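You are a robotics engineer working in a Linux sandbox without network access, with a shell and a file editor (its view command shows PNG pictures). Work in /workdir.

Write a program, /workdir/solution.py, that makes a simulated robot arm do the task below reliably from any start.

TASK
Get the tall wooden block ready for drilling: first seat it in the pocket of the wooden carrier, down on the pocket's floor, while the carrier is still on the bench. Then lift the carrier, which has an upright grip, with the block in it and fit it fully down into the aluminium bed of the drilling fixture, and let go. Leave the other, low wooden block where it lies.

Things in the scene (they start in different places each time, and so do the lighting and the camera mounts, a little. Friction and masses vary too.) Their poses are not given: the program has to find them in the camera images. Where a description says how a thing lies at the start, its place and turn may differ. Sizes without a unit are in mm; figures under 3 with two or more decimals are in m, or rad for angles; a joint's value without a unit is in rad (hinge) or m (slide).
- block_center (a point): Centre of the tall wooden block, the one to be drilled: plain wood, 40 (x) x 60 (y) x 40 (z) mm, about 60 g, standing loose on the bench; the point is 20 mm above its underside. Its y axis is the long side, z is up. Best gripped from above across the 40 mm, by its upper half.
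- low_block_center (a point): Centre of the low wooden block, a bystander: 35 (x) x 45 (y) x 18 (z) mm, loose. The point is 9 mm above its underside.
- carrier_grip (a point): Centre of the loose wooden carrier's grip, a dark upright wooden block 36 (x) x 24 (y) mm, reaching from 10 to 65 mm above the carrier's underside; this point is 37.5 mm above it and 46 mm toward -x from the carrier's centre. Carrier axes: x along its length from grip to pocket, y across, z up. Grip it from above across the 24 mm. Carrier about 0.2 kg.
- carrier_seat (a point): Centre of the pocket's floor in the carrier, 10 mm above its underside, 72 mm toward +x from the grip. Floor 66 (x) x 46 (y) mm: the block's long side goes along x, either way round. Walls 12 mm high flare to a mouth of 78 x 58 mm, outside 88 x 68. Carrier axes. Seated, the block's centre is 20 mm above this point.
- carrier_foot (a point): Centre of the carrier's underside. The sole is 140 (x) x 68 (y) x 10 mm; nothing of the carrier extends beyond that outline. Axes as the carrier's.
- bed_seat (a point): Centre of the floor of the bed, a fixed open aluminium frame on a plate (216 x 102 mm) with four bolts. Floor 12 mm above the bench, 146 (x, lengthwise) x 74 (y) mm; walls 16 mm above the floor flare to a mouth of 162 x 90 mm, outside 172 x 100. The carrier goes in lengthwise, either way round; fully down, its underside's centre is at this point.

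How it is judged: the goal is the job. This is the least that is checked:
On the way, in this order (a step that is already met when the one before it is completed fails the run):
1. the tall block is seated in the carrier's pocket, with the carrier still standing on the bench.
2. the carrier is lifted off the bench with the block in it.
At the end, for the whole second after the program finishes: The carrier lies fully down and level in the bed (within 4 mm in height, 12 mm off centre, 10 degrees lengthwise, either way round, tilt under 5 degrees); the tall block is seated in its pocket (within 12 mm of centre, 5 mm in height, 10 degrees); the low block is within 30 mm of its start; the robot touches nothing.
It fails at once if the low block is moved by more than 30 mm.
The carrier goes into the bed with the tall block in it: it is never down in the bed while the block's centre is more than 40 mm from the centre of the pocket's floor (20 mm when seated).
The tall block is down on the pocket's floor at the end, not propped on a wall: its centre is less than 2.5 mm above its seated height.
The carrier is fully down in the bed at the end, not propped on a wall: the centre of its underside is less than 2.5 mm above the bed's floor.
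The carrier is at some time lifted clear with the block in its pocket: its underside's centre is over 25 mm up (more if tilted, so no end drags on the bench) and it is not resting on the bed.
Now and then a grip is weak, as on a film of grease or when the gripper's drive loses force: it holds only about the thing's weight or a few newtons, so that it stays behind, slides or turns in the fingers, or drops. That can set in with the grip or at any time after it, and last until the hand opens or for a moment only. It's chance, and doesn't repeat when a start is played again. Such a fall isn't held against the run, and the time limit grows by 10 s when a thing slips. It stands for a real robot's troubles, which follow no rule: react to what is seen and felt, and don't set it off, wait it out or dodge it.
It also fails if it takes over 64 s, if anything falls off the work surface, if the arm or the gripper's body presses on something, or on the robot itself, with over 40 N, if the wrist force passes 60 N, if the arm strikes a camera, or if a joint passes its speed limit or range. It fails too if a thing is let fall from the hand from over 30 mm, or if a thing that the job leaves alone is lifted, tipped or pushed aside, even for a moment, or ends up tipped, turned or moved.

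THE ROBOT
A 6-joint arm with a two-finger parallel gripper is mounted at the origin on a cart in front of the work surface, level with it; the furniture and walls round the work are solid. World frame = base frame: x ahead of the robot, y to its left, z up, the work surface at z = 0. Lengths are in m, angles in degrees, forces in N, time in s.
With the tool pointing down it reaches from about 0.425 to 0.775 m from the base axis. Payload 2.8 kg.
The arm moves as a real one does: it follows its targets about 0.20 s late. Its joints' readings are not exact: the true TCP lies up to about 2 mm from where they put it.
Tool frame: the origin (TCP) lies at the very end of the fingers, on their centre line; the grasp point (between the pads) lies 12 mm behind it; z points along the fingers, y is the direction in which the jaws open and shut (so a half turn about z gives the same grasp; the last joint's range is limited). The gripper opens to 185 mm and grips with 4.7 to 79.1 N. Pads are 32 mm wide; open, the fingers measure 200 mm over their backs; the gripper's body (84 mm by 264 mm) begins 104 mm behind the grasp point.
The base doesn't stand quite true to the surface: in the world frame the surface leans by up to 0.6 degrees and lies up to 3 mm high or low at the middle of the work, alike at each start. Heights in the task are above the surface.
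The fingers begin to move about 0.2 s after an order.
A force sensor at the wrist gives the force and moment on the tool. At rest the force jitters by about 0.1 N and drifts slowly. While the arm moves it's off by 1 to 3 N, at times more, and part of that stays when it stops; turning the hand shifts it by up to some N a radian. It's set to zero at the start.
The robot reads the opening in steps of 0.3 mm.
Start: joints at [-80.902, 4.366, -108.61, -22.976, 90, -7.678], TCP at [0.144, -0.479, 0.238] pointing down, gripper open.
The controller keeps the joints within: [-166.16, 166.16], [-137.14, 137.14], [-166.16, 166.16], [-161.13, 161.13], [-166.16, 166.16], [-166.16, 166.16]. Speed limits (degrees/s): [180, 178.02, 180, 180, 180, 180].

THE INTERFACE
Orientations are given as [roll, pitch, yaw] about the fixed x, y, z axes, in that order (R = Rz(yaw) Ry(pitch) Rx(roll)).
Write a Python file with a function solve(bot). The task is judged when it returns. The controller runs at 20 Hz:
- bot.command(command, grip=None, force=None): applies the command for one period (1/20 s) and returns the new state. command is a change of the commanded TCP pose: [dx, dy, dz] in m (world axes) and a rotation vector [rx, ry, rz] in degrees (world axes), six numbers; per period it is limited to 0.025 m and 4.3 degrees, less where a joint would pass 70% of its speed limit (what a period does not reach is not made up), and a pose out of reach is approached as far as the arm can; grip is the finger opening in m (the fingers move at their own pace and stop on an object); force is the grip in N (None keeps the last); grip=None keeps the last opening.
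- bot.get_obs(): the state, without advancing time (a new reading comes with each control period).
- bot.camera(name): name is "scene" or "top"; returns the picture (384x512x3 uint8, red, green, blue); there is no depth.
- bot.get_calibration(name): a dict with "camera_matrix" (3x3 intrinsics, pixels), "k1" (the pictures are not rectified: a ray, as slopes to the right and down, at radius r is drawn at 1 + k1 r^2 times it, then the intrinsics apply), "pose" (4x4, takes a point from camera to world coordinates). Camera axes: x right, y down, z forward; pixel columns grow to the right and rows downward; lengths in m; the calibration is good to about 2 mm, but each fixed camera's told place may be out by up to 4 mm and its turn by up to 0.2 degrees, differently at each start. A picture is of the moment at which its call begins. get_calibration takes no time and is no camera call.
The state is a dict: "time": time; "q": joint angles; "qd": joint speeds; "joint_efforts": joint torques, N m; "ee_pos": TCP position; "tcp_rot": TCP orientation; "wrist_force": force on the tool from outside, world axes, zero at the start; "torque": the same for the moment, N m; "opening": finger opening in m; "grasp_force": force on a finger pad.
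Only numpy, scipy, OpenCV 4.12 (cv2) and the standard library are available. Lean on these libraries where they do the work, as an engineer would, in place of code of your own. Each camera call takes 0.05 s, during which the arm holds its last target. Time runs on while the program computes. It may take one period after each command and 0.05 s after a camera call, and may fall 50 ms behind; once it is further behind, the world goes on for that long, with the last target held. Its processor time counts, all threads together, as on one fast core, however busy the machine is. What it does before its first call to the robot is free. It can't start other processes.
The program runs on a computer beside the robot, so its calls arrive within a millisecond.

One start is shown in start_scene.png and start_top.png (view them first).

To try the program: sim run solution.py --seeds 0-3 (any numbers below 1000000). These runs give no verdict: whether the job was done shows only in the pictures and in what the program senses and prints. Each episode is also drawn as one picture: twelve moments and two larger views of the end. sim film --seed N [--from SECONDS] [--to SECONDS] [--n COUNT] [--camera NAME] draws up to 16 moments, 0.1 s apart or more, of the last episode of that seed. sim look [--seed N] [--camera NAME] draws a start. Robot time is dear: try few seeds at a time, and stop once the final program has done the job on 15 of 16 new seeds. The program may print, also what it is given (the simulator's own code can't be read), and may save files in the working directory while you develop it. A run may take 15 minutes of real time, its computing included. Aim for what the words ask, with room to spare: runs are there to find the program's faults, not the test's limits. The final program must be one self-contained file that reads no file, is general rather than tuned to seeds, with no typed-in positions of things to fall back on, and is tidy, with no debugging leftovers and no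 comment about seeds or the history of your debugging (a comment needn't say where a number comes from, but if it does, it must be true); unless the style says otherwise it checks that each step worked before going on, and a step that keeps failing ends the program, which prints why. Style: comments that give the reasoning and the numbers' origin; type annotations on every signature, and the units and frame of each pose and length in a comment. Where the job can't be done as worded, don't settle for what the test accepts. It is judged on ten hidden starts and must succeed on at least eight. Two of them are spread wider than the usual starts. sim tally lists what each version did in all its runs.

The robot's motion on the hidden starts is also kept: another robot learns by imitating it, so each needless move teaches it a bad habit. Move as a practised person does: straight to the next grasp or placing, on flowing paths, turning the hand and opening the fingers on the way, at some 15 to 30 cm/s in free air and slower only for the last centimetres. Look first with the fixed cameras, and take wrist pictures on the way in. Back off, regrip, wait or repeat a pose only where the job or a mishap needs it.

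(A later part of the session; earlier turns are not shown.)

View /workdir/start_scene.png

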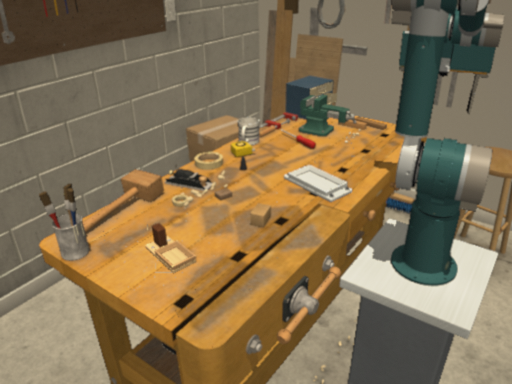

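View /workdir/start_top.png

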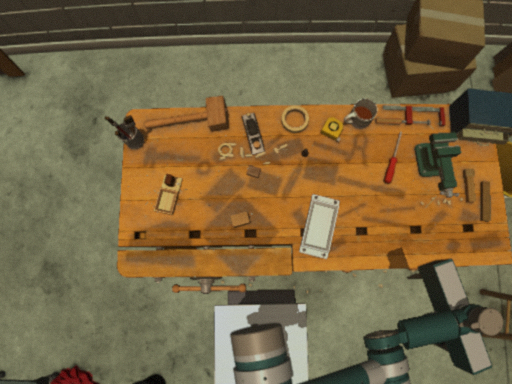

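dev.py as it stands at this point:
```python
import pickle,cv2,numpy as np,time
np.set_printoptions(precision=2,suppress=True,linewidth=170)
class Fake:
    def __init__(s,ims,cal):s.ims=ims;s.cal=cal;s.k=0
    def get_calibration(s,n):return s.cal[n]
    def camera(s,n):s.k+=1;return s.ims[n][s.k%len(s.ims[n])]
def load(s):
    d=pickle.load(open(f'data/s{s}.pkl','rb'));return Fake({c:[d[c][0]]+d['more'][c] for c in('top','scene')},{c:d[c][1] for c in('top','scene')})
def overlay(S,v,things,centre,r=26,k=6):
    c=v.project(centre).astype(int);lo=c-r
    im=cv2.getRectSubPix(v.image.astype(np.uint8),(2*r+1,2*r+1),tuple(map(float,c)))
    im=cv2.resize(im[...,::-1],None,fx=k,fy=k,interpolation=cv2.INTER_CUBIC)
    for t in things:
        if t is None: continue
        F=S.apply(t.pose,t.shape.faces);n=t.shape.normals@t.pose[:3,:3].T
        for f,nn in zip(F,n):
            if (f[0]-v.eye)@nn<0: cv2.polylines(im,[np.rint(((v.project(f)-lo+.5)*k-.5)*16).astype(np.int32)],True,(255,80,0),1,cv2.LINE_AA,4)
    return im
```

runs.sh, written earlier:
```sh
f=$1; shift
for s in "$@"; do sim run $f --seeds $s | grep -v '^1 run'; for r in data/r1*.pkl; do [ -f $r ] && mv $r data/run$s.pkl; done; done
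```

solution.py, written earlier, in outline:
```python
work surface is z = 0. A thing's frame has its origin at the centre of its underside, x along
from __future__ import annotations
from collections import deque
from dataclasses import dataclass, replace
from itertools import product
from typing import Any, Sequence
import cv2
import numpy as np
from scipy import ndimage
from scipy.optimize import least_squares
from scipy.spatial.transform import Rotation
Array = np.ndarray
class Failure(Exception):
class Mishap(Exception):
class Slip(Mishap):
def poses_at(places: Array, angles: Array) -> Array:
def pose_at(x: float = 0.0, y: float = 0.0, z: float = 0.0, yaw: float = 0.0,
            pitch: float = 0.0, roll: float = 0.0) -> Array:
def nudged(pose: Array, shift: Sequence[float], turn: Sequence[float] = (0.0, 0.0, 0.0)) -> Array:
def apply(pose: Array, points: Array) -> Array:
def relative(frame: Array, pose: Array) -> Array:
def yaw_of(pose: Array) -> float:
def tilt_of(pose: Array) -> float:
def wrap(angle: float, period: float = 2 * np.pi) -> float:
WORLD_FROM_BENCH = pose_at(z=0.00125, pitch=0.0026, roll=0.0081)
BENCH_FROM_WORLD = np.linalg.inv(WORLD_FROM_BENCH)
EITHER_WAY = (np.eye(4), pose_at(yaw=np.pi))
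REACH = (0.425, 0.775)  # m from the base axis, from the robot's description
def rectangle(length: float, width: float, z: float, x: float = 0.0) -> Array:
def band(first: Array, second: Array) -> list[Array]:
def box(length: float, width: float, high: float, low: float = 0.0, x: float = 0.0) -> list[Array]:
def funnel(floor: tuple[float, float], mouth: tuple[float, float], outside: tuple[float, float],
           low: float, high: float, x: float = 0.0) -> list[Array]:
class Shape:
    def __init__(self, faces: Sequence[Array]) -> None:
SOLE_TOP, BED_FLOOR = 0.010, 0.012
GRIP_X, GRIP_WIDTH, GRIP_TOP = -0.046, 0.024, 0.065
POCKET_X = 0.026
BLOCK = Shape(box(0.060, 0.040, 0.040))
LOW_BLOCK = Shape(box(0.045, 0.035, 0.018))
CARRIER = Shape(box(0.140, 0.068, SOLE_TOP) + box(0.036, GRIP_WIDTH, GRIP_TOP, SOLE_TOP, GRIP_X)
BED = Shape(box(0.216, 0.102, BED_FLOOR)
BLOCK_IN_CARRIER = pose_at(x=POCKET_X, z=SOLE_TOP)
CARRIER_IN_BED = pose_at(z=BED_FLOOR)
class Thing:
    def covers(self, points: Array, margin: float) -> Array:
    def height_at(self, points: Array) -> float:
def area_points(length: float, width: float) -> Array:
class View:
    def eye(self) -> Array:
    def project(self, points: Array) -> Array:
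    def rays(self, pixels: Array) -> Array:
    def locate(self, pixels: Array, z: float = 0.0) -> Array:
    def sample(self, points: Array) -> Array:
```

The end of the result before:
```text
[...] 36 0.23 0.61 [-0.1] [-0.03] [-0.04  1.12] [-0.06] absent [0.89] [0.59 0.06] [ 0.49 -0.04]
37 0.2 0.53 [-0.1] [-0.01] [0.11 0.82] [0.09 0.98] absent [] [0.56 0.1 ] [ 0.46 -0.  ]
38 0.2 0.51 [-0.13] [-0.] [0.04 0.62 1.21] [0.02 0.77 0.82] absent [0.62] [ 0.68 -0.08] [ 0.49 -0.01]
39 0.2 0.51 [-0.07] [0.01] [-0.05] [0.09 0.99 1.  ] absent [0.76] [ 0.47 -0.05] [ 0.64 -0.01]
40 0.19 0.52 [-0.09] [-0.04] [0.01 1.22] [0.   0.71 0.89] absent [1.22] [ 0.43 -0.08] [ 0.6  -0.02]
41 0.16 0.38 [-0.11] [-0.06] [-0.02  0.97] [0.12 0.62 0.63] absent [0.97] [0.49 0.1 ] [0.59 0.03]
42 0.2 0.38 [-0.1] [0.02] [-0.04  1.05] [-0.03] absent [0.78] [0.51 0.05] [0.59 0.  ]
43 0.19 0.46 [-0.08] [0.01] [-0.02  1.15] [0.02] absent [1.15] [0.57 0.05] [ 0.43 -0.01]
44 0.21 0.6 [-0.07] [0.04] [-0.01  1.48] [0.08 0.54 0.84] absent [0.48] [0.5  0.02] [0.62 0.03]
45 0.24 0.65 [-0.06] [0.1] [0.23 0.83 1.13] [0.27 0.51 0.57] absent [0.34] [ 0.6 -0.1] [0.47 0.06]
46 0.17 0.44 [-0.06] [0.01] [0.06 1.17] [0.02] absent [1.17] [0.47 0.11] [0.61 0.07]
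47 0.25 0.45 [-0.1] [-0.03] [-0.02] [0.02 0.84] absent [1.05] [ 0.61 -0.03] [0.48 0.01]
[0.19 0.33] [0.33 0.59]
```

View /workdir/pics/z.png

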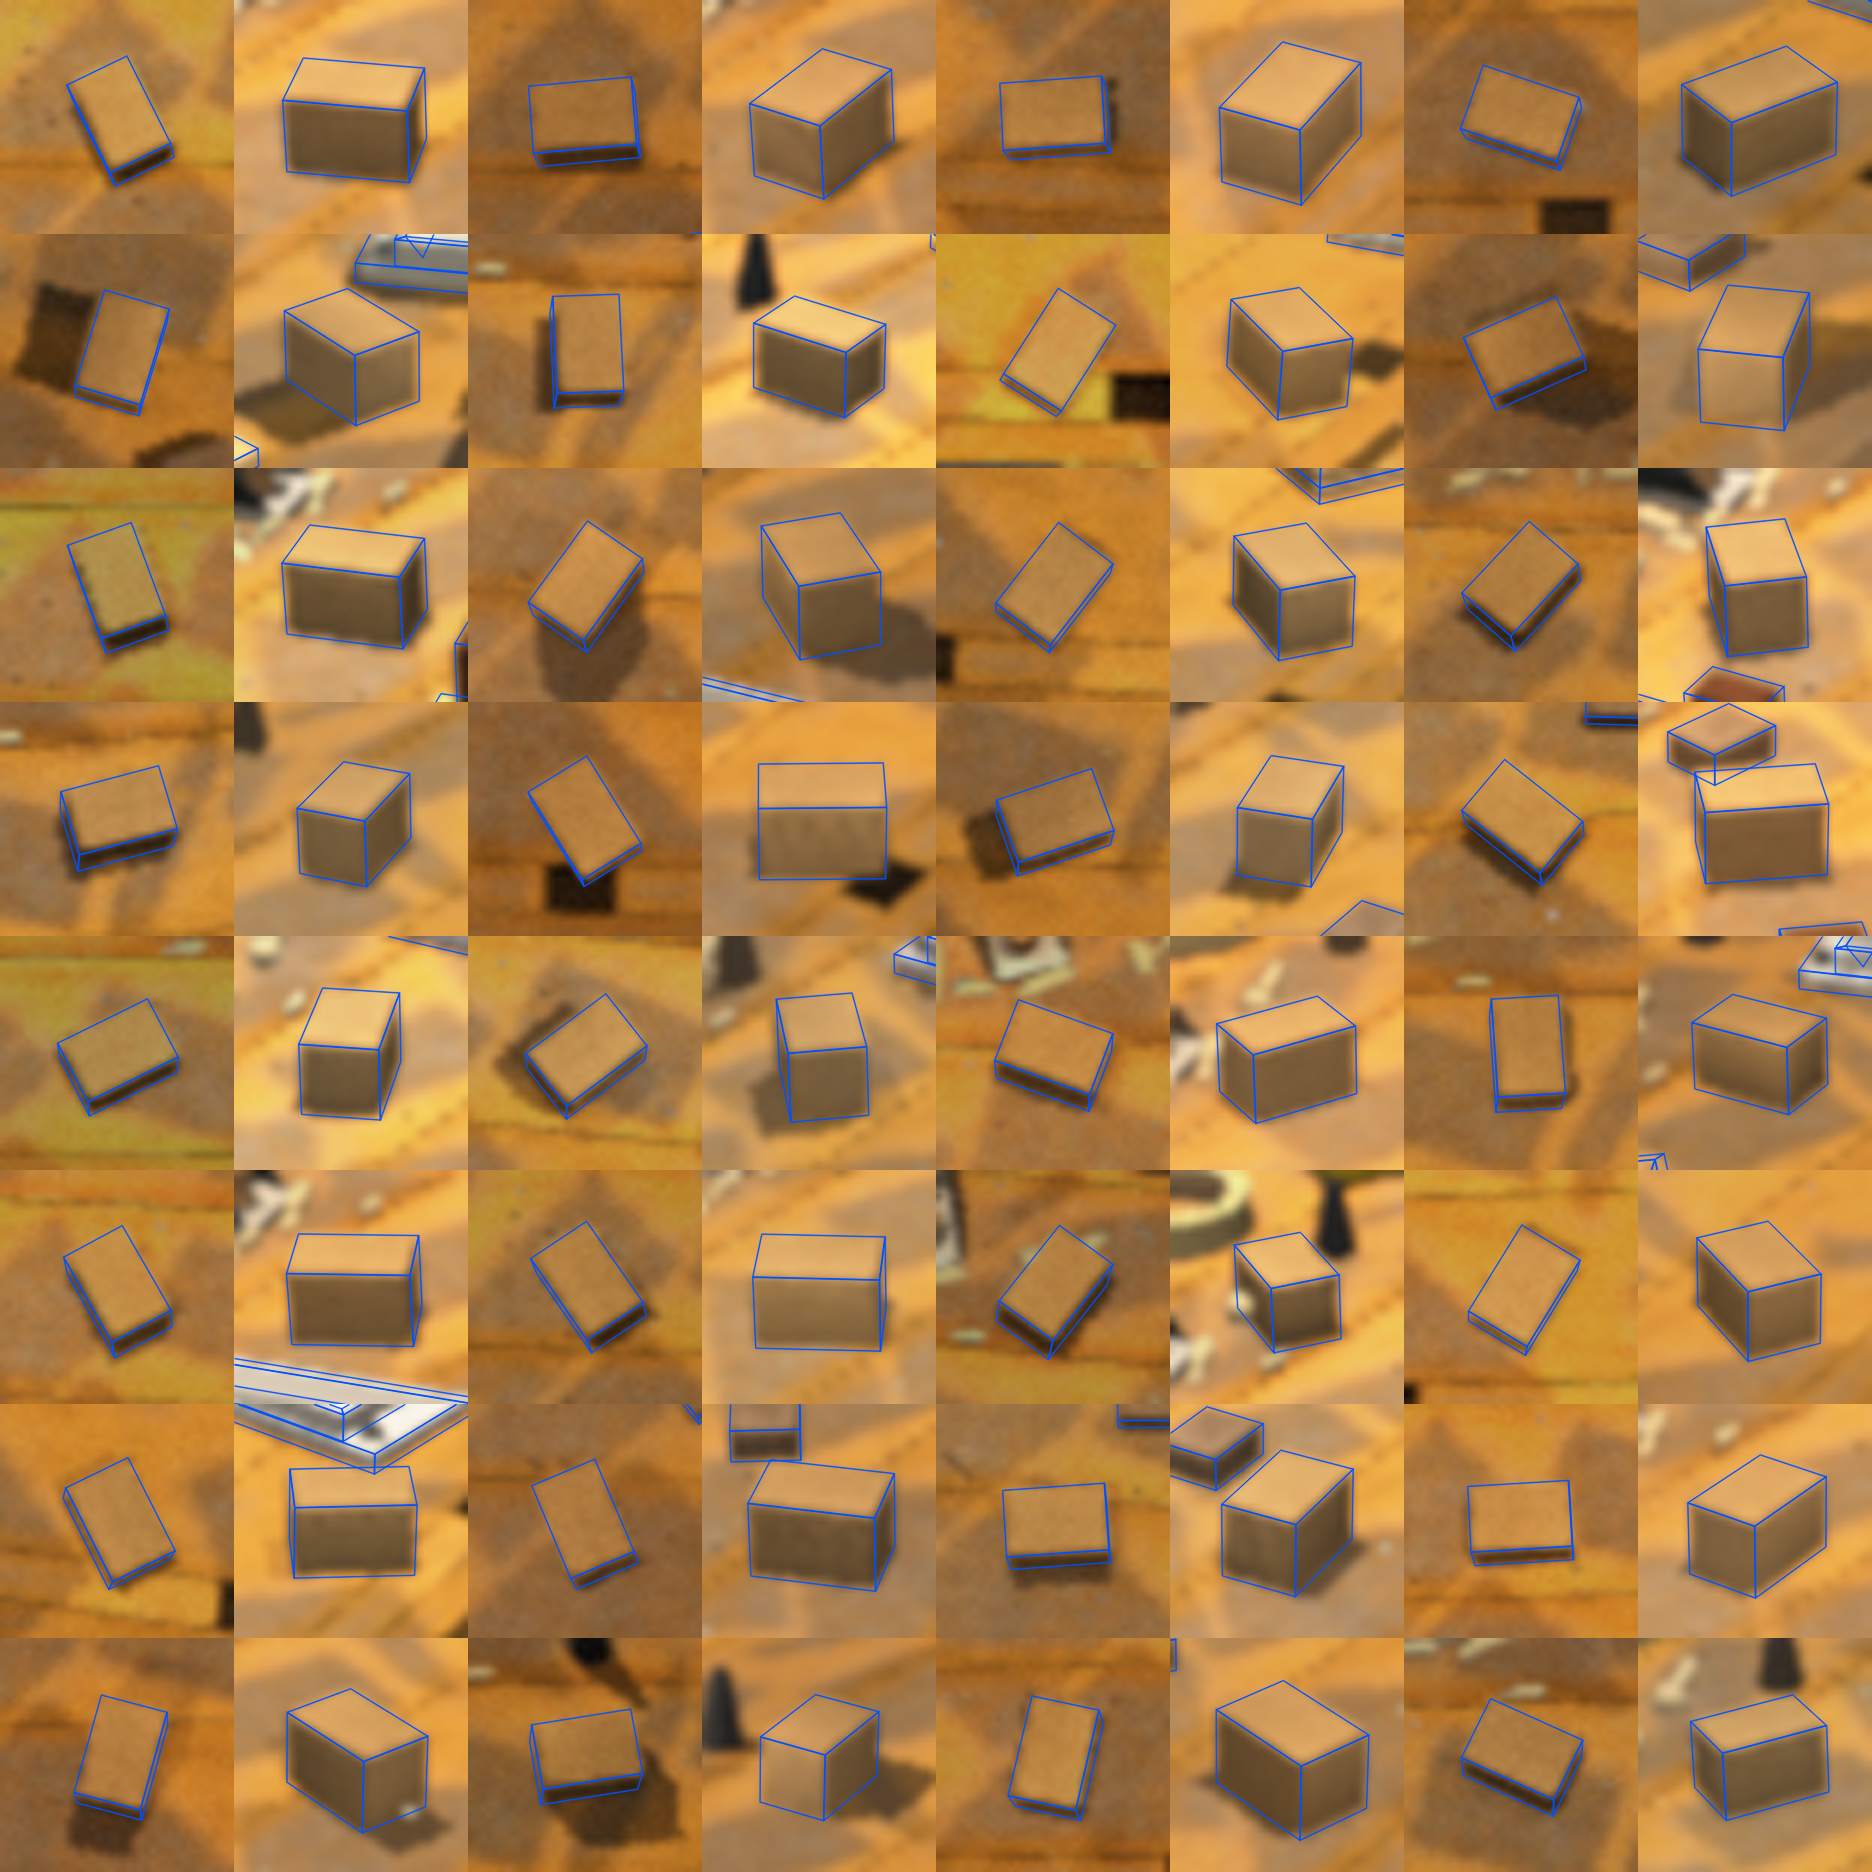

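```bash
cd /workdir; cat > wrap.py <<'E'

import pickle,time
_solve=solve
LOG=[];PICS=[];SCENES=[]
class Spy:
    def __init__(s,b):s.b=b;s.o=b.get_obs();s.grip=None;s.force=None
    def get_obs(s):return s.b.get_obs()
    def get_calibration(s,n):return s.b.get_calibration(n)
    def camera(s,n):
        im=s.b.camera(n);PICS.append((n,s.o,im));return im
    def command(s,c,grip=None,force=None):
        if grip is not None:s.grip=grip
        if force is not None:s.force=force
        g,f=fault(s)
        s.o=s.b.command(c,grip=g,force=f);LOG.append((np.array(c),s.o));return s.o
def fault(s):return s.grip,s.force
_settle=Load.settle
def settle(self,goal,free):
    a=self.arm;t0=a.now.time;g0=a.now.hand[2,3]-goal[2,3];r=_settle(self,goal,free)
    print(f' settle {r} t {t0:.1f}-{a.now.time:.1f} gap {g0*1000:.1f}->{(a.now.hand[2,3]-goal[2,3])*1000:.1f} shift',((a.target-goal)[:2,3]*1000).round(1),'xy err',((a.now.hand-goal)[:2,3]*1000).round(1),'moments',np.round([min(MOM,default=0),max(MOM,default=0)],3),'q6',round(a.bot.o['q'][5]),round(np.degrees(wrist_angle(goal))));MOM.clear();return r
Load.settle=settle
MOM=[]
_cl=Load.check_level
def cl(self):
    try:_cl(self)
    finally:
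        if self.lifted_periods>=5 and self.shape is CARRIER:MOM.append((self.arm.pitch_moment()-self.empty_moment)*self.pose[0,0])
Load.check_level=cl
_mo=mark_offset
def mark_offset(t,h):
    r=_mo(t,h);print(' mark',None if r is None else (h[:2,:2]@r*1000).round(1),'r',np.hypot(*h[:2,3]).round(3));return r
_ls=later_survey
def later_survey(look,scene):
    r=_ls(look,scene);SCENES.append((look.views and [v.__dict__ for v in look.views],[None if t is None else t.pose for t in(scene.bed,scene.carrier,scene.block,scene.low_block)],r and (r.carrier.pose,r.block.pose)))
    d=lambda p:(np.r_[p[:3,3]*1000,np.degrees([yaw_of(p),tilt_of(p)])]).round(0).tolist()
    print(' survey',r and ('carrier',d(r.carrier.pose),'in bed',d(relative(r.berth,r.carrier.pose)),'block',d(r.block.pose),'in pocket',d(relative(r.pocket,r.block.pose))));return r
_ld=Job.looks_done
END=[]
def ld(self):
    r=_ld(self);sc=self.scene;END.append((dict(self.cameras.side.__dict__,image=np.mean([p[2] for p in PICS[-2:]],0,dtype=np.float32)),sc.bed.pose,sc.carrier.pose,sc.block.pose));return r
Job.looks_done=ld
def solve(bot):
    try:_solve(Spy(bot))
    finally:pickle.dump((LOG,PICS,SCENES,END),open(f'data/r{time.time_ns()}.pkl','wb'))
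E
cat solution.py wrap.py > dbg.py; bash runs.sh dbg.py 1 2 3 5 6 7
```

```text
seed 1: ran (15.02 s, 0.53 s of it while the program computed)
  peaks (forces smoothed over 0.04 s; joint_speed as a share of its limit): {'wrist_N': 9.23, 'joint_speed': 0.23}
  printed:
     mark [-2.6  3.6] r 0.474
     settle True t 7.1-7.2 gap 1.3->-0.0 shift [0. 0.] xy err [-0.5  0.3] moments [0 0] q6 31 31
     mark [-0.7  0.1] r 0.656
     settle True t 12.3-12.6 gap 2.4->0.0 shift [0. 0.] xy err [ 0.8 -0.6] moments [0.1   0.127] q6 -27 -27
    CHECK 1.14 [-1.1  0.4]
    CHECK 2.2 [5.9 2.4]
    done: the block is seated in the carrier, and the carrier is down in the bed
seed 1 drawn, picture: /workdir/pics/film_59_1.png
seed 2: ran (14.96 s, 0.71 s of it while the program computed)
  peaks (forces smoothed over 0.04 s; joint_speed as a share of its limit): {'wrist_N': 9.98, 'joint_speed': 0.32}
  printed:
     mark [-0.6  2.9] r 0.539
     settle True t 7.1-7.2 gap 1.3->-0.0 shift [0. 0.] xy err [-0.4  0.4] moments [0 0] q6 124 125
     mark [ 0.1 -0.5] r 0.478
     settle True t 12.3-12.5 gap 2.7->0.1 shift [0. 0.] xy err [ 0.1 -0.1] moments [0.115 0.143] q6 40 40
    CHECK 0.85 [0.2 3.1]
    CHECK 0.8 [1.5 2.2]
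    done: the block is seated in the carrier, and the carrier is down in the bed
seed 2 drawn, picture: /workdir/pics/film_60_2.png
seed 3: ran (15.77 s, 0.53 s of it while the program computed)
  peaks (forces smoothed over 0.04 s; joint_speed as a share of its limit): {'wrist_N': 9.18, 'joint_speed': 0.31}
  printed:
     mark [1.  0.7] r 0.578
     settle True t 7.6-7.7 gap 1.5->-0.1 shift [0. 0.] xy err [-0.5 -0.2] moments [0 0] q6 118 119
     mark [-1.2 -0. ] r 0.493
     settle True t 13.1-13.3 gap 2.5->0.0 shift [0. 0.] xy err [ 0.3 -0.6] moments [0.089 0.133] q6 157 157
    CHECK 1.32 [ 0.3 -2.1]
    CHECK 1.87 [-0.   0.3]
    done: the block is seated in the carrier, and the carrier is down in the bed
seed 3 drawn, picture: /workdir/pics/film_61_3.png
seed 5: ran (21.58 s, 2.53 s of it while the program computed)
  peaks (forces smoothed over 0.04 s; joint_speed as a share of its limit): {'wrist_N': 13.27, 'joint_speed': 0.3}
  printed:
     mark None r 0.708
     settle True t 7.5-7.5 gap 1.2->-0.0 shift [0. 0.] xy err [-1.   0.6] moments [0 0] q6 -25 -25
    8.0 s: the hand met something; looking again
     survey ('carrier', [535.0, 195.0, 0.0, -143.0, 0.0], 'in bed', [-169.0, 451.0, -12.0, -122.0, 0.0], 'block', [513.0, 179.0, 9.0, 34.0, 2.0], 'in pocket', [1.0, -1.0, -1.0, 177.0, 2.0])
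     mark [-0.7  2.7] r 0.613
     settle True t 18.7-19.1 gap 4.7->1.5 shift [ 2.5 -1. ] xy err [-0.1 -0.1] moments [0.116 0.232] q6 -13 -13
    CHECK 1.23 [ 2.2 -2.4]
    CHECK 1.31 [1.3 4.6]
    done: the block is seated in the carrier, and the carrier is down in the bed
seed 5 drawn, picture: /workdir/pics/film_62_5.png
seed 6: ran (15.41 s, 0.76 s of it while the program computed)
  peaks (forces smoothed over 0.04 s; joint_speed as a share of its limit): {'wrist_N': 9.4, 'joint_speed': 0.28}
  printed:
     mark [0.5 1.4] r 0.427
     settle True t 7.1-7.2 gap 1.3->-0.1 shift [0. 0.] xy err [-0.6 -0.3] moments [0 0] q6 -18 -18
     mark [ 1.8 -0.7] r 0.612
     settle True t 12.7-13.0 gap 2.5->0.1 shift [0. 0.] xy err [0.8 0.4] moments [0.084 0.141] q6 34 34
    CHECK 0.87 [-0.8  0.5]
    CHECK 1.63 [ 2.2 -0.4]
    done: the block is seated in the carrier, and the carrier is down in the bed
seed 6 drawn, picture: /workdir/pics/film_63_6.png
seed 7: ran (23.73 s, 1.53 s of it while the program computed)
  peaks (forces smoothed over 0.04 s; joint_speed as a share of its limit): {'wrist_N': 29.11, 'joint_speed': 0.56}
  printed:
     mark [-1.5  2.1] r 0.62
     settle True t 7.1-7.2 gap 1.3->-0.0 shift [0. 0.] xy err [-0.5  0.3] moments [0 0] q6 99 99
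     mark [-0.8  0.1] r 0.481
     settle False t 11.8-13.4 gap 2.5->2.0 shift [-0.8 -0.7] xy err [-0.3 -1.3] moments [0.054 0.116] q6 -50 -49
    13.7 s: the carrier was not felt to reach the floor; looking again
     survey ('carrier', [445.0, -270.0, 0.0, -165.0, 0.0], 'in bed', [-2.0, -3.0, -12.0, -180.0, 0.0], 'block', [421.0, -273.0, 21.0, 13.0, 1.0], 'in pocket', [-2.0, -3.0, 11.0, 178.0, 1.0])
     mark [-0.2 -0.1] r 0.502
     settle False t 20.4-21.9 gap 8.5->7.5 shift [-0.9 -2.1] xy err [-0.6 -1.2] moments [0 0] q6 -56 -56
    22.3 s: the block was not felt to reach the floor; looking again
    stopped: the hand met something
seed 7 drawn, picture: /workdir/pics/film_64_7.png
```

```bash
cd /workdir; cat > lg.py <<'E'
import solution as S,sys
from dev import *
np.set_printoptions(precision=1)
L=pickle.load(open(f'data/run{sys.argv[1]}.pkl','rb'))[0];a,b=map(float,sys.argv[2:4]);k=int(sys.argv[4]) if len(sys.argv)>4 else 1
for c,o in L[::k]:
    if a<=o['time']<=b:
        r,p,y=np.radians(o['tcp_rot']);h=S.BENCH_FROM_WORLD@S.pose_at(*o['ee_pos'],y,p,r)@S.TOOL_FROM_HAND
        print(f"{o['time']:.2f}",c[:3]*1000,h[:3,3]*1000,round(np.degrees(y),1),'F',o['wrist_force']@h[:3,:3],'T',o['torque']@h[:3,:3]*100,round(o['opening']*1000,1),round(o['grasp_force'],1))
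E
python3 lg.py 7 8.5 12.6; echo; python3 lg.py 5 18.2 19.6; echo; python3 lg.py 5 7.3 8.1; sim film --seed 7 --from 9 --to 14 --n 8
```

```text
8.52 [0. 0. 0.] [464.9 123.2  29.6] -84.1 F [0.4 0.1 0. ] T [ 0.9 -1.8 -0.9] 52.4 0.0
8.57 [0. 0. 0.] [464.9 123.   29.7] -84.1 F [0.3 0.1 0.1] T [ 2.5 -2.1 -0.1] 43.7 0.0
8.62 [0. 0. 0.] [465.  122.9  29.8] -84.1 F [0.3 0.1 0.1] T [ 1.9 -1.5  0.1] 34.3 0.0
8.67 [0. 0. 0.] [465.  122.8  29.9] -84.1 F [1.  1.4 0.1] T [ 27.9 -12.8  -1.5] 25.3 0.4
8.72 [0. 0. 0.] [465.  122.7  29.9] -84.0 F [-0.  -0.1 -1.8] T [1.5 0.7 1.1] 24.0 24.9
8.77 [ 0.  -0.   0.3] [465.1 122.7  29.8] -84.1 F [ 0.3 -0.1 -1.8] T [ 1.5  0.6 -0.1] 24.0 24.9
8.82 [ 0.  -0.   1.4] [465.1 122.6  29.9] -84.1 F [ 0.   0.  -1.8] T [ 2.  -0.7 -0.2] 24.0 24.9
8.87 [ 0.  -0.   3.2] [465.2 122.6  30.1] -84.1 F [ 0.2  0.3 -1.4] T [-2.3  1.   2.5] 24.0 18.8
8.92 [ 0.  -0.   5.4] [465.6 122.6  31. ] -84.1 F [ 0.5  0.4 -0.8] T [2.6 0.1 1.8] 24.0 10.5
8.97 [ 0.  -0.1  7.3] [465.1 122.4  32.2] -84.1 F [ 0.2  0.8 -2.8] T [  9.7 -11.3  -1.6] 24.0 25.0
9.02 [ 0.  -0.1  8.3] [463.4 122.   33.8] -84.1 F [-0.   0.4 -3.8] T [  3.5 -10.9  -0.4] 24.0 25.0
9.07 [ 0.  -0.1  8.7] [461.5 121.7  36.8] -84.1 F [ 0.1 -0.6 -4.5] T [ -6.2 -11.8   1. ] 24.0 25.0
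9.12 [ 0.  -0.4  8.7] [460.7 121.6  41.8] -84.1 F [ 0.5  0.  -4.8] T [ -3.9 -12.    1.1] 24.0 25.0
9.17 [ 0.1 -1.1  8.7] [460.9 121.6  48.6] -84.1 F [ 0.5  1.  -4.4] T [  0.9 -10.6  -1.4] 24.0 25.0
9.22 [ 0.1 -2.1  8.3] [461.5 121.5  56.4] -84.0 F [ 0.4  0.5 -4. ] T [ 3.2 -7.5 -0.8] 24.0 25.0
9.27 [ 0.2 -3.4  7.2] [462.  121.1  64.6] -83.9 F [ 0.   0.6 -4.1] T [ 3.8 -7.4 -0.6] 24.0 25.0
9.32 [ 0.3 -5.   5.4] [462.5 120.2  73. ] -83.6 F [ 0.   0.4 -2.6] T [ 2.5 -4.5 -1.1] 24.0 25.0
9.37 [ 0.4 -6.8  3.2] [463.  118.6  81.1] -83.0 F [-0.3  0.2 -2.3] T [ 2.1 -0.9 -0.8] 24.0 25.0
9.42 [ 0.5 -8.5  1.3] [463.7 115.8  88.6] -82.2 F [-0.9 -0.2 -2.3] T [1.7 0.4 0.2] 24.0 25.0
9.47 [  0.7 -10.1   0.2] [464.4 111.8  94.9] -81.0 F [-0.5 -0.2 -2.4] T [ 2.9  4.1 -1. ] 24.0 25.0
9.52 [  0.7 -11.5  -0.1] [465.  106.2  99.7] -79.5 F [-0.8  0.1 -1.4] T [ 4.2  3.6 -1.4] 24.0 25.0
9.57 [  0.8 -12.5  -0.1] [465.5  99.1 102.8] -77.6 F [-1.7  0.4 -1.7] T [ 3.3  2.8 -0.2] 24.0 25.0
9.62 [  0.8 -13.1  -0.1] [466.3  90.5 104.9] -75.3 F [-2.1 -0.2 -2. ] T [-0.1  2.8 -0.5] 24.0 25.0
9.67 [  0.9 -13.4  -0.1] [467.7  80.6 106.5] -72.7 F [-1.7  0.2 -2.4] T [ 2.5  1.7 -0.5] 24.0 25.0
9.72 [  0.9 -13.5  -0.1] [469.3  69.5 107.7] -69.8 F [-0.7  0.7 -2.6] T [ 2.7 -2.1 -0.7] 24.0 25.0
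9.77 [  0.9 -13.5  -0.1] [470.9  57.5 108.6] -66.7 F [-0.5  0.5 -3. ] T [ 3.4 -4.8 -0.8] 24.0 25.0
9.82 [  0.9 -13.5  -0.1] [472.2  45.  109.2] -63.5 F [ 0.   0.  -2.7] T [ 3.8 -7.2 -0.9] 24.0 25.0
9.87 [  0.9 -13.5  -0.1] [473.1  32.  109.3] -60.1 F [-1.1  1.3 -2.7] T [ 2.8 -9.   0.8] 24.0 25.0
9.92 [  0.9 -13.5  -0.1] [473.6  18.9 109.2] -56.7 F [ 0.3  0.3 -2.7] T [ 2.7 -9.5 -0.4] 24.0 25.0
9.97 [  0.9 -13.5  -0.1] [473.7   5.7 109.2] -53.3 F [ 0.5  0.2 -2.6] T [ 4.3 -9.8  0.9] 24.0 25.0
10.02 [  0.9 -13.5  -0.1] [473.3  -7.5 109. ] -49.8 F [-2.1  0.9 -3.3] T [-3.3 -6.   1.1] 24.0 25.0
10.07 [  0.9 -13.5  -0.1] [473.3 -20.8 108.9] -46.3 F [-1.2 -0.6 -4.1] T [-3.9 -3.5  1.2] 24.0 25.0
10.12 [  0.9 -13.5  -0.1] [474.1 -34.  109. ] -42.8 F [-0.6  0.5 -3.5] T [-0.1 -4.7  2.5] 24.0 25.0
10.17 [  0.9 -13.5  -0.1] [475.  -47.5 109.1] -39.3 F [-1.3 -0.3 -2.5] T [ 0.7 -6.9  1. ] 24.0 25.0
10.22 [  0.9 -13.5  -0.1] [476.  -60.8 109.2] -35.8 F [-2.3  0.5 -3.2] T [ 0.2 -6.8  1.8] 24.0 25.0
10.27 [  0.9 -13.5  -0.1] [476.9 -74.2 109.2] -32.2 F [-1.5  0.6 -2.7] T [ 0.7 -7.   0.1] 24.0 25.0
10.32 [  0.9 -13.5  -0.1] [477.8 -87.6 109.2] -28.7 F [-2.3  0.7 -3.5] T [ 1.6 -7.   1.3] 24.0 25.0
10.37 [  0.9 -13.5  -0.1] [ 478.7 -101.   109.2] -25.2 F [-2.8  0.1 -2.9] T [ 2.2 -6.8  1. ] 24.0 25.0
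10.42 [  0.9 -13.5  -0.1] [ 479.5 -114.4  109.2] -21.7 F [-2.1 -0.2 -1.8] T [ 0.4 -7.7  2. ] 24.0 25.0
10.47 [  0.9 -13.4  -0.1] [ 480.4 -127.8  109.2] -18.1 F [-0.8  0.5 -3.4] T [ 2.5 -6.   2.1] 24.0 25.0
10.52 [  0.8 -13.1  -0.1] [ 481.3 -141.2  109.2] -14.6 F [-2.   0.1 -2.2] T [ 2.1 -4.6  2.5] 24.0 25.0
10.57 [  0.8 -12.5  -0.1] [ 482.2 -154.6  109.2] -11.1 F [-1.9  0.4 -1.3] T [ 2.  -5.6  3.2] 24.0 25.0
10.62 [  0.7 -11.5  -0.1] [ 483.1 -167.9  109.3] -7.6 F [-2.6 -0.1 -1.2] T [ 0.4 -7.6  2.7] 24.0 25.0
10.67 [  0.6 -10.1  -0.4] [ 483.9 -180.9  109.3] -4.2 F [-2.8  0.9 -2.1] T [-1.7 -6.3  3.4] 24.0 25.0
10.72 [ 0.5 -8.5 -1.3] [ 484.7 -193.5  109.3] -1.0 F [-3.5  1.3 -2.1] T [-5.1 -5.4  4.9] 24.0 25.0
10.77 [ 0.4 -6.7 -2.9] [ 485.5 -205.3  109.2] 2.0 F [-2.9  0.1 -2.2] T [-6.5 -6.3  4.7] 24.0 25.0
10.82 [ 0.3 -4.9 -4.8] [ 486.3 -216.1  109. ] 4.7 F [-2.8  0.9 -1.8] T [-6.7 -4.5  5.2] 24.0 25.0
10.87 [ 0.2 -3.3 -6.5] [ 487.  -225.7  108. ] 7.1 F [-2.   0.2 -1.1] T [-13.3  -8.    4.4] 24.0 25.0
10.92 [ 0.1 -1.9 -7.4] [ 487.  -233.3  105.3] 9.1 F [-2.1  0.3 -1.7] T [-11.5  -5.7   5.3] 24.0 25.0
10.97 [ 0.  -0.9 -7.5] [ 486.8 -239.4  101.2] 10.7 F [-1.8  0.7 -2.7] T [-8.  -1.   5.1] 24.0 25.0
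11.02 [ 0.  -0.3 -6.7] [ 487.  -244.2   96.2] 12.0 F [-1.6  1.  -2. ] T [-8.5 -4.4  4.5] 24.0 25.0
11.07 [-0.  -0.  -5.4] [ 487.2 -247.8   90.4] 12.9 F [-2.4  1.5 -3.2] T [-0.5 -0.4  3.6] 24.0 25.0
11.12 [-0.   0.  -3.9] [ 488.2 -250.7   84.8] 13.5 F [-2.5  1.8 -3.8] T [-1.  -3.1  3.8] 24.0 25.0
11.17 [-0.   0.  -2.6] [ 489.3 -253.    79.6] 14.0 F [-2.4  0.8 -2.6] T [-8.1 -9.1  4.3] 24.0 25.0
11.22 [-0.   0.  -1.9] [ 489.7 -254.1   74.4] 14.3 F [-3.   0.8 -2.9] T [-3.2 -8.6  5. ] 24.0 25.0
11.27 [-0.   0.  -1.7] [ 489.6 -254.6   69.6] 14.5 F [-2.8  1.2 -2.6] T [ 1.4 -5.1  3.2] 24.0 25.0
11.32 [-0.   0.  -1.7] [ 489.5 -254.7   65.6] 14.6 F [-2.3  0.9 -3. ] T [ 4.  -5.2  3.2] 24.0 25.0
11.37 [-0.   0.  -1.7] [ 489.5 -254.9   62.2] 14.7 F [-2.4  1.7 -3.4] T [ 2.8 -5.4  2.7] 24.0 25.0
11.42 [-0.   0.  -1.7] [ 489.5 -255.    59.5] 14.7 F [-2.4  1.4 -3. ] T [ 3.9 -5.5  3.3] 24.0 25.0
11.47 [-0.   0.  -1.7] [ 489.6 -255.    57.1] 14.8 F [-2.1  1.5 -2.9] T [ 3.6 -7.4  3. ] 24.0 25.0
11.52 [-0.   0.  -1.7] [ 489.7 -255.1   55. ] 14.8 F [-2.4  1.5 -2.9] T [ 2.9 -7.1  2.4] 24.0 25.0
11.57 [-0.   0.  -1.6] [ 489.7 -255.1   53. ] 14.8 F [-2.6  1.2 -3. ] T [ 2.1 -6.5  3.5] 24.0 25.0
11.62 [-0.   0.  -1.4] [ 489.7 -255.1   51. ] 14.8 F [-2.2  1.2 -2.5] T [ 3.7 -6.6  2.8] 24.0 25.0
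11.67 [-0.  0. -1.] [ 489.7 -255.1   49.1] 14.8 F [-2.4  1.5 -2.7] T [ 3.3 -6.8  2.9] 24.0 25.0
11.72 [-0.   0.  -0.6] [ 489.6 -255.    47.3] 14.8 F [-2.5  1.1 -2.5] T [ 3.2 -6.5  3.5] 24.0 25.0
11.77 [-0.   0.  -0.3] [ 489.5 -255.    45.7] 14.8 F [-2.4  1.  -3.1] T [ 3.7 -5.6  3.3] 24.0 25.0
11.82 [-0.   0.  -0.1] [ 489.4 -255.    44.4] 14.8 F [-2.4  1.3 -3. ] T [ 4.3 -5.1  4. ] 24.0 25.0
11.87 [-0.   0.  -0.4] [ 489.7 -255.2   43.8] 14.8 F [-2.9  2.   4.5] T [11.4  3.9  4.4] 24.0 25.0
11.92 [-0.3 -0.1  0.9] [ 490.1 -255.6   43.8] 14.8 F [-4.2  3.2  8. ] T [42.7 45.   2.1] 24.0 25.0
11.97 [-0.2 -0.1  0.1] [ 490.3 -255.8   43.8] 14.8 F [-3.8  3.1  7.4] T [51.2 40.1  1. ] 24.0 25.0
12.02 [-0.2 -0.1  0.1] [ 490.3 -255.8   43.8] 14.8 F [-1.8  3.2  4.8] T [53.8 -7.7 -1.9] 24.0 25.0
12.07 [ 0. -0.  0.] [ 490.3 -255.9   43.8] 14.8 F [-0.6  1.8  3.7] T [ 27.4 -35.   -0.8] 24.0 25.0
12.12 [-0.  0. -0.] [ 490.2 -255.9   43.8] 14.8 F [-0.  2.  6.] T [ 30.1 -46.3  -1.3] 24.0 25.0
12.17 [ 0.  -0.   0.1] [ 490.2 -256.    43.8] 14.8 F [0.2 2.1 6.9] T [ 36.6 -49.1  -1.6] 24.0 25.0
12.22 [ 0.  -0.   0.1] [ 490.2 -256.    43.8] 14.8 F [0.4 2.1 7.3] T [ 38.8 -50.9  -2.4] 24.0 25.0
12.27 [ 0.  -0.   0.1] [ 490.2 -256.    43.8] 14.8 F [0.4 2.3 7.4] T [ 41.  -51.8  -1.9] 24.0 25.0
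12.32 [ 0.  -0.   0.1] [ 490.2 -256.    43.8] 14.8 F [0.4 2.4 7.6] T [ 44.3 -51.7  -2.2] 24.0 25.0
12.37 [ 0.  -0.   0.1] [ 490.2 -256.    43.8] 14.8 F [0.3 2.4 7.6] T [ 44.2 -52.7  -4. ] 24.0 25.0
12.42 [ 0.  -0.   0.1] [ 490.2 -256.    43.8] 14.8 F [0.5 2.4 7.6] T [ 43.9 -52.1  -3.7] 24.0 25.0
12.47 [ 0.  -0.   0.1] [ 490.2 -256.    43.8] 14.8 F [0.3 2.4 7.4] T [ 44.3 -52.3  -4.6] 24.0 25.0
12.52 [ 0.  -0.   0.1] [ 490.2 -256.    43.8] 14.8 F [0.4 2.5 7.5] T [ 44.  -52.2  -4.3] 24.0 25.0
12.57 [ 0.  -0.   0.1] [ 490.2 -256.    43.8] 14.8 F [0.4 2.5 7.6] T [ 43.4 -51.8  -3.9] 24.0 25.0

18.23 [-0.   0.  -1.9] [ 576.8 -304.7   70.8] -20.6 F [-0.4 -2.3 -3.2] T [-15.7 -16.7   5.2] 24.0 25.0
18.28 [-0.   0.  -1.7] [ 577.2 -305.5   66.6] -20.7 F [-0.7 -2.1 -3.5] T [-13.9 -12.    7.3] 24.0 25.0
18.33 [-0.   0.  -1.7] [ 577.  -305.6   62.7] -20.7 F [-1.  -1.7 -3.4] T [-10.6  -9.6   6.7] 24.0 25.0
18.38 [-0.   0.  -1.7] [ 576.6 -305.7   59.6] -20.8 F [-0.7 -1.8 -3.3] T [-11.2  -5.5   6.6] 24.0 25.0
18.43 [-0.   0.  -1.7] [ 576.4 -305.7   57.2] -20.8 F [-0.4 -1.6 -3.1] T [-10.   -6.7   6. ] 24.0 25.0
18.48 [-0.   0.  -1.7] [ 576.4 -305.8   55.3] -20.8 F [ 0.1 -2.3 -3. ] T [-11.   -7.6   6.2] 24.0 25.0
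18.53 [-0.   0.  -1.7] [ 576.4 -306.    53.5] -20.8 F [-0.2 -2.  -3.3] T [-11.9  -8.6   6.1] 24.0 25.0
18.58 [-0.   0.  -1.6] [ 576.4 -306.1   51.7] -20.8 F [-0.2 -1.7 -3.1] T [-9.5 -9.5  5.7] 24.0 25.0
18.63 [-0.   0.  -1.4] [ 576.3 -306.2   50. ] -20.8 F [-1.  -1.9 -3.1] T [-11.3  -6.8   7.2] 24.0 25.0
18.68 [-0.  0. -1.] [ 576.2 -306.2   48.2] -20.8 F [-0.8 -1.9 -3.1] T [-10.6  -7.    6.9] 24.0 25.0
18.73 [-0.   0.  -0.6] [ 576.4 -306.4   46.8] -20.8 F [ 0.6 -1.5  2.4] T [ 3.3 23.6  2.7] 24.0 25.0
18.78 [ 0.3 -0.1  2.9] [ 576.7 -306.6   45.8] -20.9 F [ 1.  -1.4  2.4] T [ 0.8 14.1  2.5] 24.0 25.0
18.83 [ 0.4 -0.1 -0. ] [ 576.7 -306.6   44.9] -20.9 F [ 0.6 -2.   2.1] T [-11.   15.4   6.8] 24.0 25.0
18.88 [ 0.3 -0.1 -0.1] [ 576.5 -306.5   44.4] -20.9 F [ 0.7 -2.   2.3] T [-10.7  18.2   6.5] 24.0 25.0
18.93 [ 0.3 -0.1 -0. ] [ 576.5 -306.5   44.4] -20.9 F [ 0.7 -1.9  2.5] T [-9.4 22.3  5.9] 24.0 25.0
18.98 [ 0.3 -0.1 -0. ] [ 576.5 -306.5   44.4] -20.9 F [ 0.8 -1.8  2.7] T [-10.1  19.7   6.6] 24.0 25.0
19.03 [ 0.3 -0.1 -0. ] [ 576.5 -306.5   44.4] -20.9 F [ 1.1 -1.7  3.1] T [-9.4 14.   6.8] 24.0 25.0
19.08 [ 0.3 -0.1 -0. ] [ 576.4 -306.5   44.1] -20.9 F [ 0.8 -2.   2.5] T [-12.7  15.3   7. ] 24.0 25.0
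19.13 [ 0.3 -0.1 -0. ] [ 576.3 -306.4   43.6] -20.9 F [ 0.5 -1.7  2.4] T [-8.2 19.3  5.9] 24.0 25.0
19.18 [0. 0. 0.] [ 576.4 -306.6   43.5] -20.9 F [-2.8 -1.1  5.4] T [ 4.5 88.5  4.6] 24.0 25.0
19.23 [0. 0. 0.] [ 576.7 -306.8   43.5] -20.9 F [-2.4 -1.3  5.1] T [ 1.2 83.2  6.7] 24.0 25.0
19.28 [0. 0. 0.] [ 577.  -306.9   43.5] -20.9 F [-2.4 -1.3  4.7] T [-1.3 79.4  6.1] 24.0 25.0
19.33 [0. 0. 0.] [ 577.2 -307.    43.5] -20.9 F [-2.3 -1.5  4.2] T [-1.1 74.7  6. ] 24.0 25.0
19.38 [0. 0. 0.] [ 577.2 -307.1   43.4] -20.9 F [-0.5 -1.8  0.3] T [-10.2   2.3   6. ] 28.1 0.0
19.43 [0. 0. 0.] [ 577.2 -307.1   43.2] -20.9 F [-0.5 -1.8  0.1] T [-12.    2.3   6.9] 35.6 0.0
19.48 [0. 0. 0.] [ 577.3 -307.2   43.2] -20.9 F [-0.4 -1.7  0.1] T [-10.3   1.8   5. ] 43.1 0.0
19.53 [ 0.  -0.   0.3] [ 577.5 -307.3   43.3] -20.9 F [-0.4 -1.9 -0. ] T [-11.6   1.4   6.1] 46.2 0.0
19.58 [ 0.  -0.   1.3] [ 577.6 -307.4   43.4] -20.9 F [-0.5 -1.8  0.1] T [-10.7   1.8   5.6] 47.4 0.0

7.32 [-0.  0. -1.] [516.2 181.   37.5] 36.8 F [-1.3 -1.6  0.4] T [ -5.6 -18.9  13.7] 39.9 15.0
7.37 [-0.   0.  -0.6] [516.4 181.1  36. ] 36.8 F [-1.5 -2.3  0.5] T [-12.3 -10.2  15.2] 39.9 15.0
7.42 [-0.   0.  -0.3] [516.5 181.1  34.6] 36.8 F [-2.  -2.9  1.2] T [-33.   -8.9  13. ] 39.9 15.0
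7.47 [-0.   0.  -0.1] [516.4 181.   33.3] 36.8 F [-1.9 -2.9 -0.4] T [-21.7  -4.9  13.1] 39.9 15.0
7.52 [-0.   0.  -0.4] [516.  180.9  32.1] 36.8 F [-8.8  0.3 12.5] T [ 33.5 124.8  14.2] 39.9 15.0
7.57 [0. 0. 0.] [516.6 181.1  32.1] 36.8 F [-4.6 -1.7  8. ] T [ 0.1 60.7 13.4] 39.9 15.0
7.62 [0. 0. 0.] [517.  181.2  32.1] 36.8 F [-5.9 -1.5 11.6] T [19.4 97.9 14.9] 39.9 15.0
7.67 [0. 0. 0.] [517.2 181.2  32.1] 36.8 F [-5.9 -1.  12.6] T [ 26.9 107.2  15. ] 39.9 15.0
7.72 [0. 0. 0.] [517.4 181.3  32.1] 36.8 F [-6.1 -1.1 13.3] T [ 32.2 114.7  15.8] 39.9 15.0
7.77 [0. 0. 0.] [516.9 181.1  31.4] 36.8 F [-2.  -2.4  1.2] T [-13.8  10.2  15.5] 44.0 0.0
7.82 [0. 0. 0.] [516.3 181.   30.6] 36.8 F [-2.8 -2.1 -0. ] T [-12.4  13.9  14. ] 51.5 0.0
7.87 [0. 0. 0.] [515.9 180.9  30.1] 36.8 F [-2.8 -2.3 -0.2] T [-13.   16.   13.6] 59.3 0.0
7.92 [ 0.2  0.1 -0. ] [515.8 180.9  29.9] 36.8 F [-2.6 -2.3 -0.1] T [-13.   15.3  13.6] 62.4 0.0
7.97 [-1.4  0.4 -1.7] [515.8 180.9  29.9] 36.8 F [-2.6 -2.2 -0. ] T [-13.2  15.4  13.7] 63.3 0.0
8.02 [ 0.  -0.   0.3] [515.7 181.   29.8] 36.7 F [-2.3 -2.2  0.3] T [-13.4  13.7  13.8] 63.6 0.0
8.07 [ 0.  -0.   1.4] [515.4 181.1  29.3] 36.7 F [-2.5 -2.4  0.2] T [-13.6  13.9  14.2] 64.0 0.0
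picture: /workdir/pics/part_0_7.png
```

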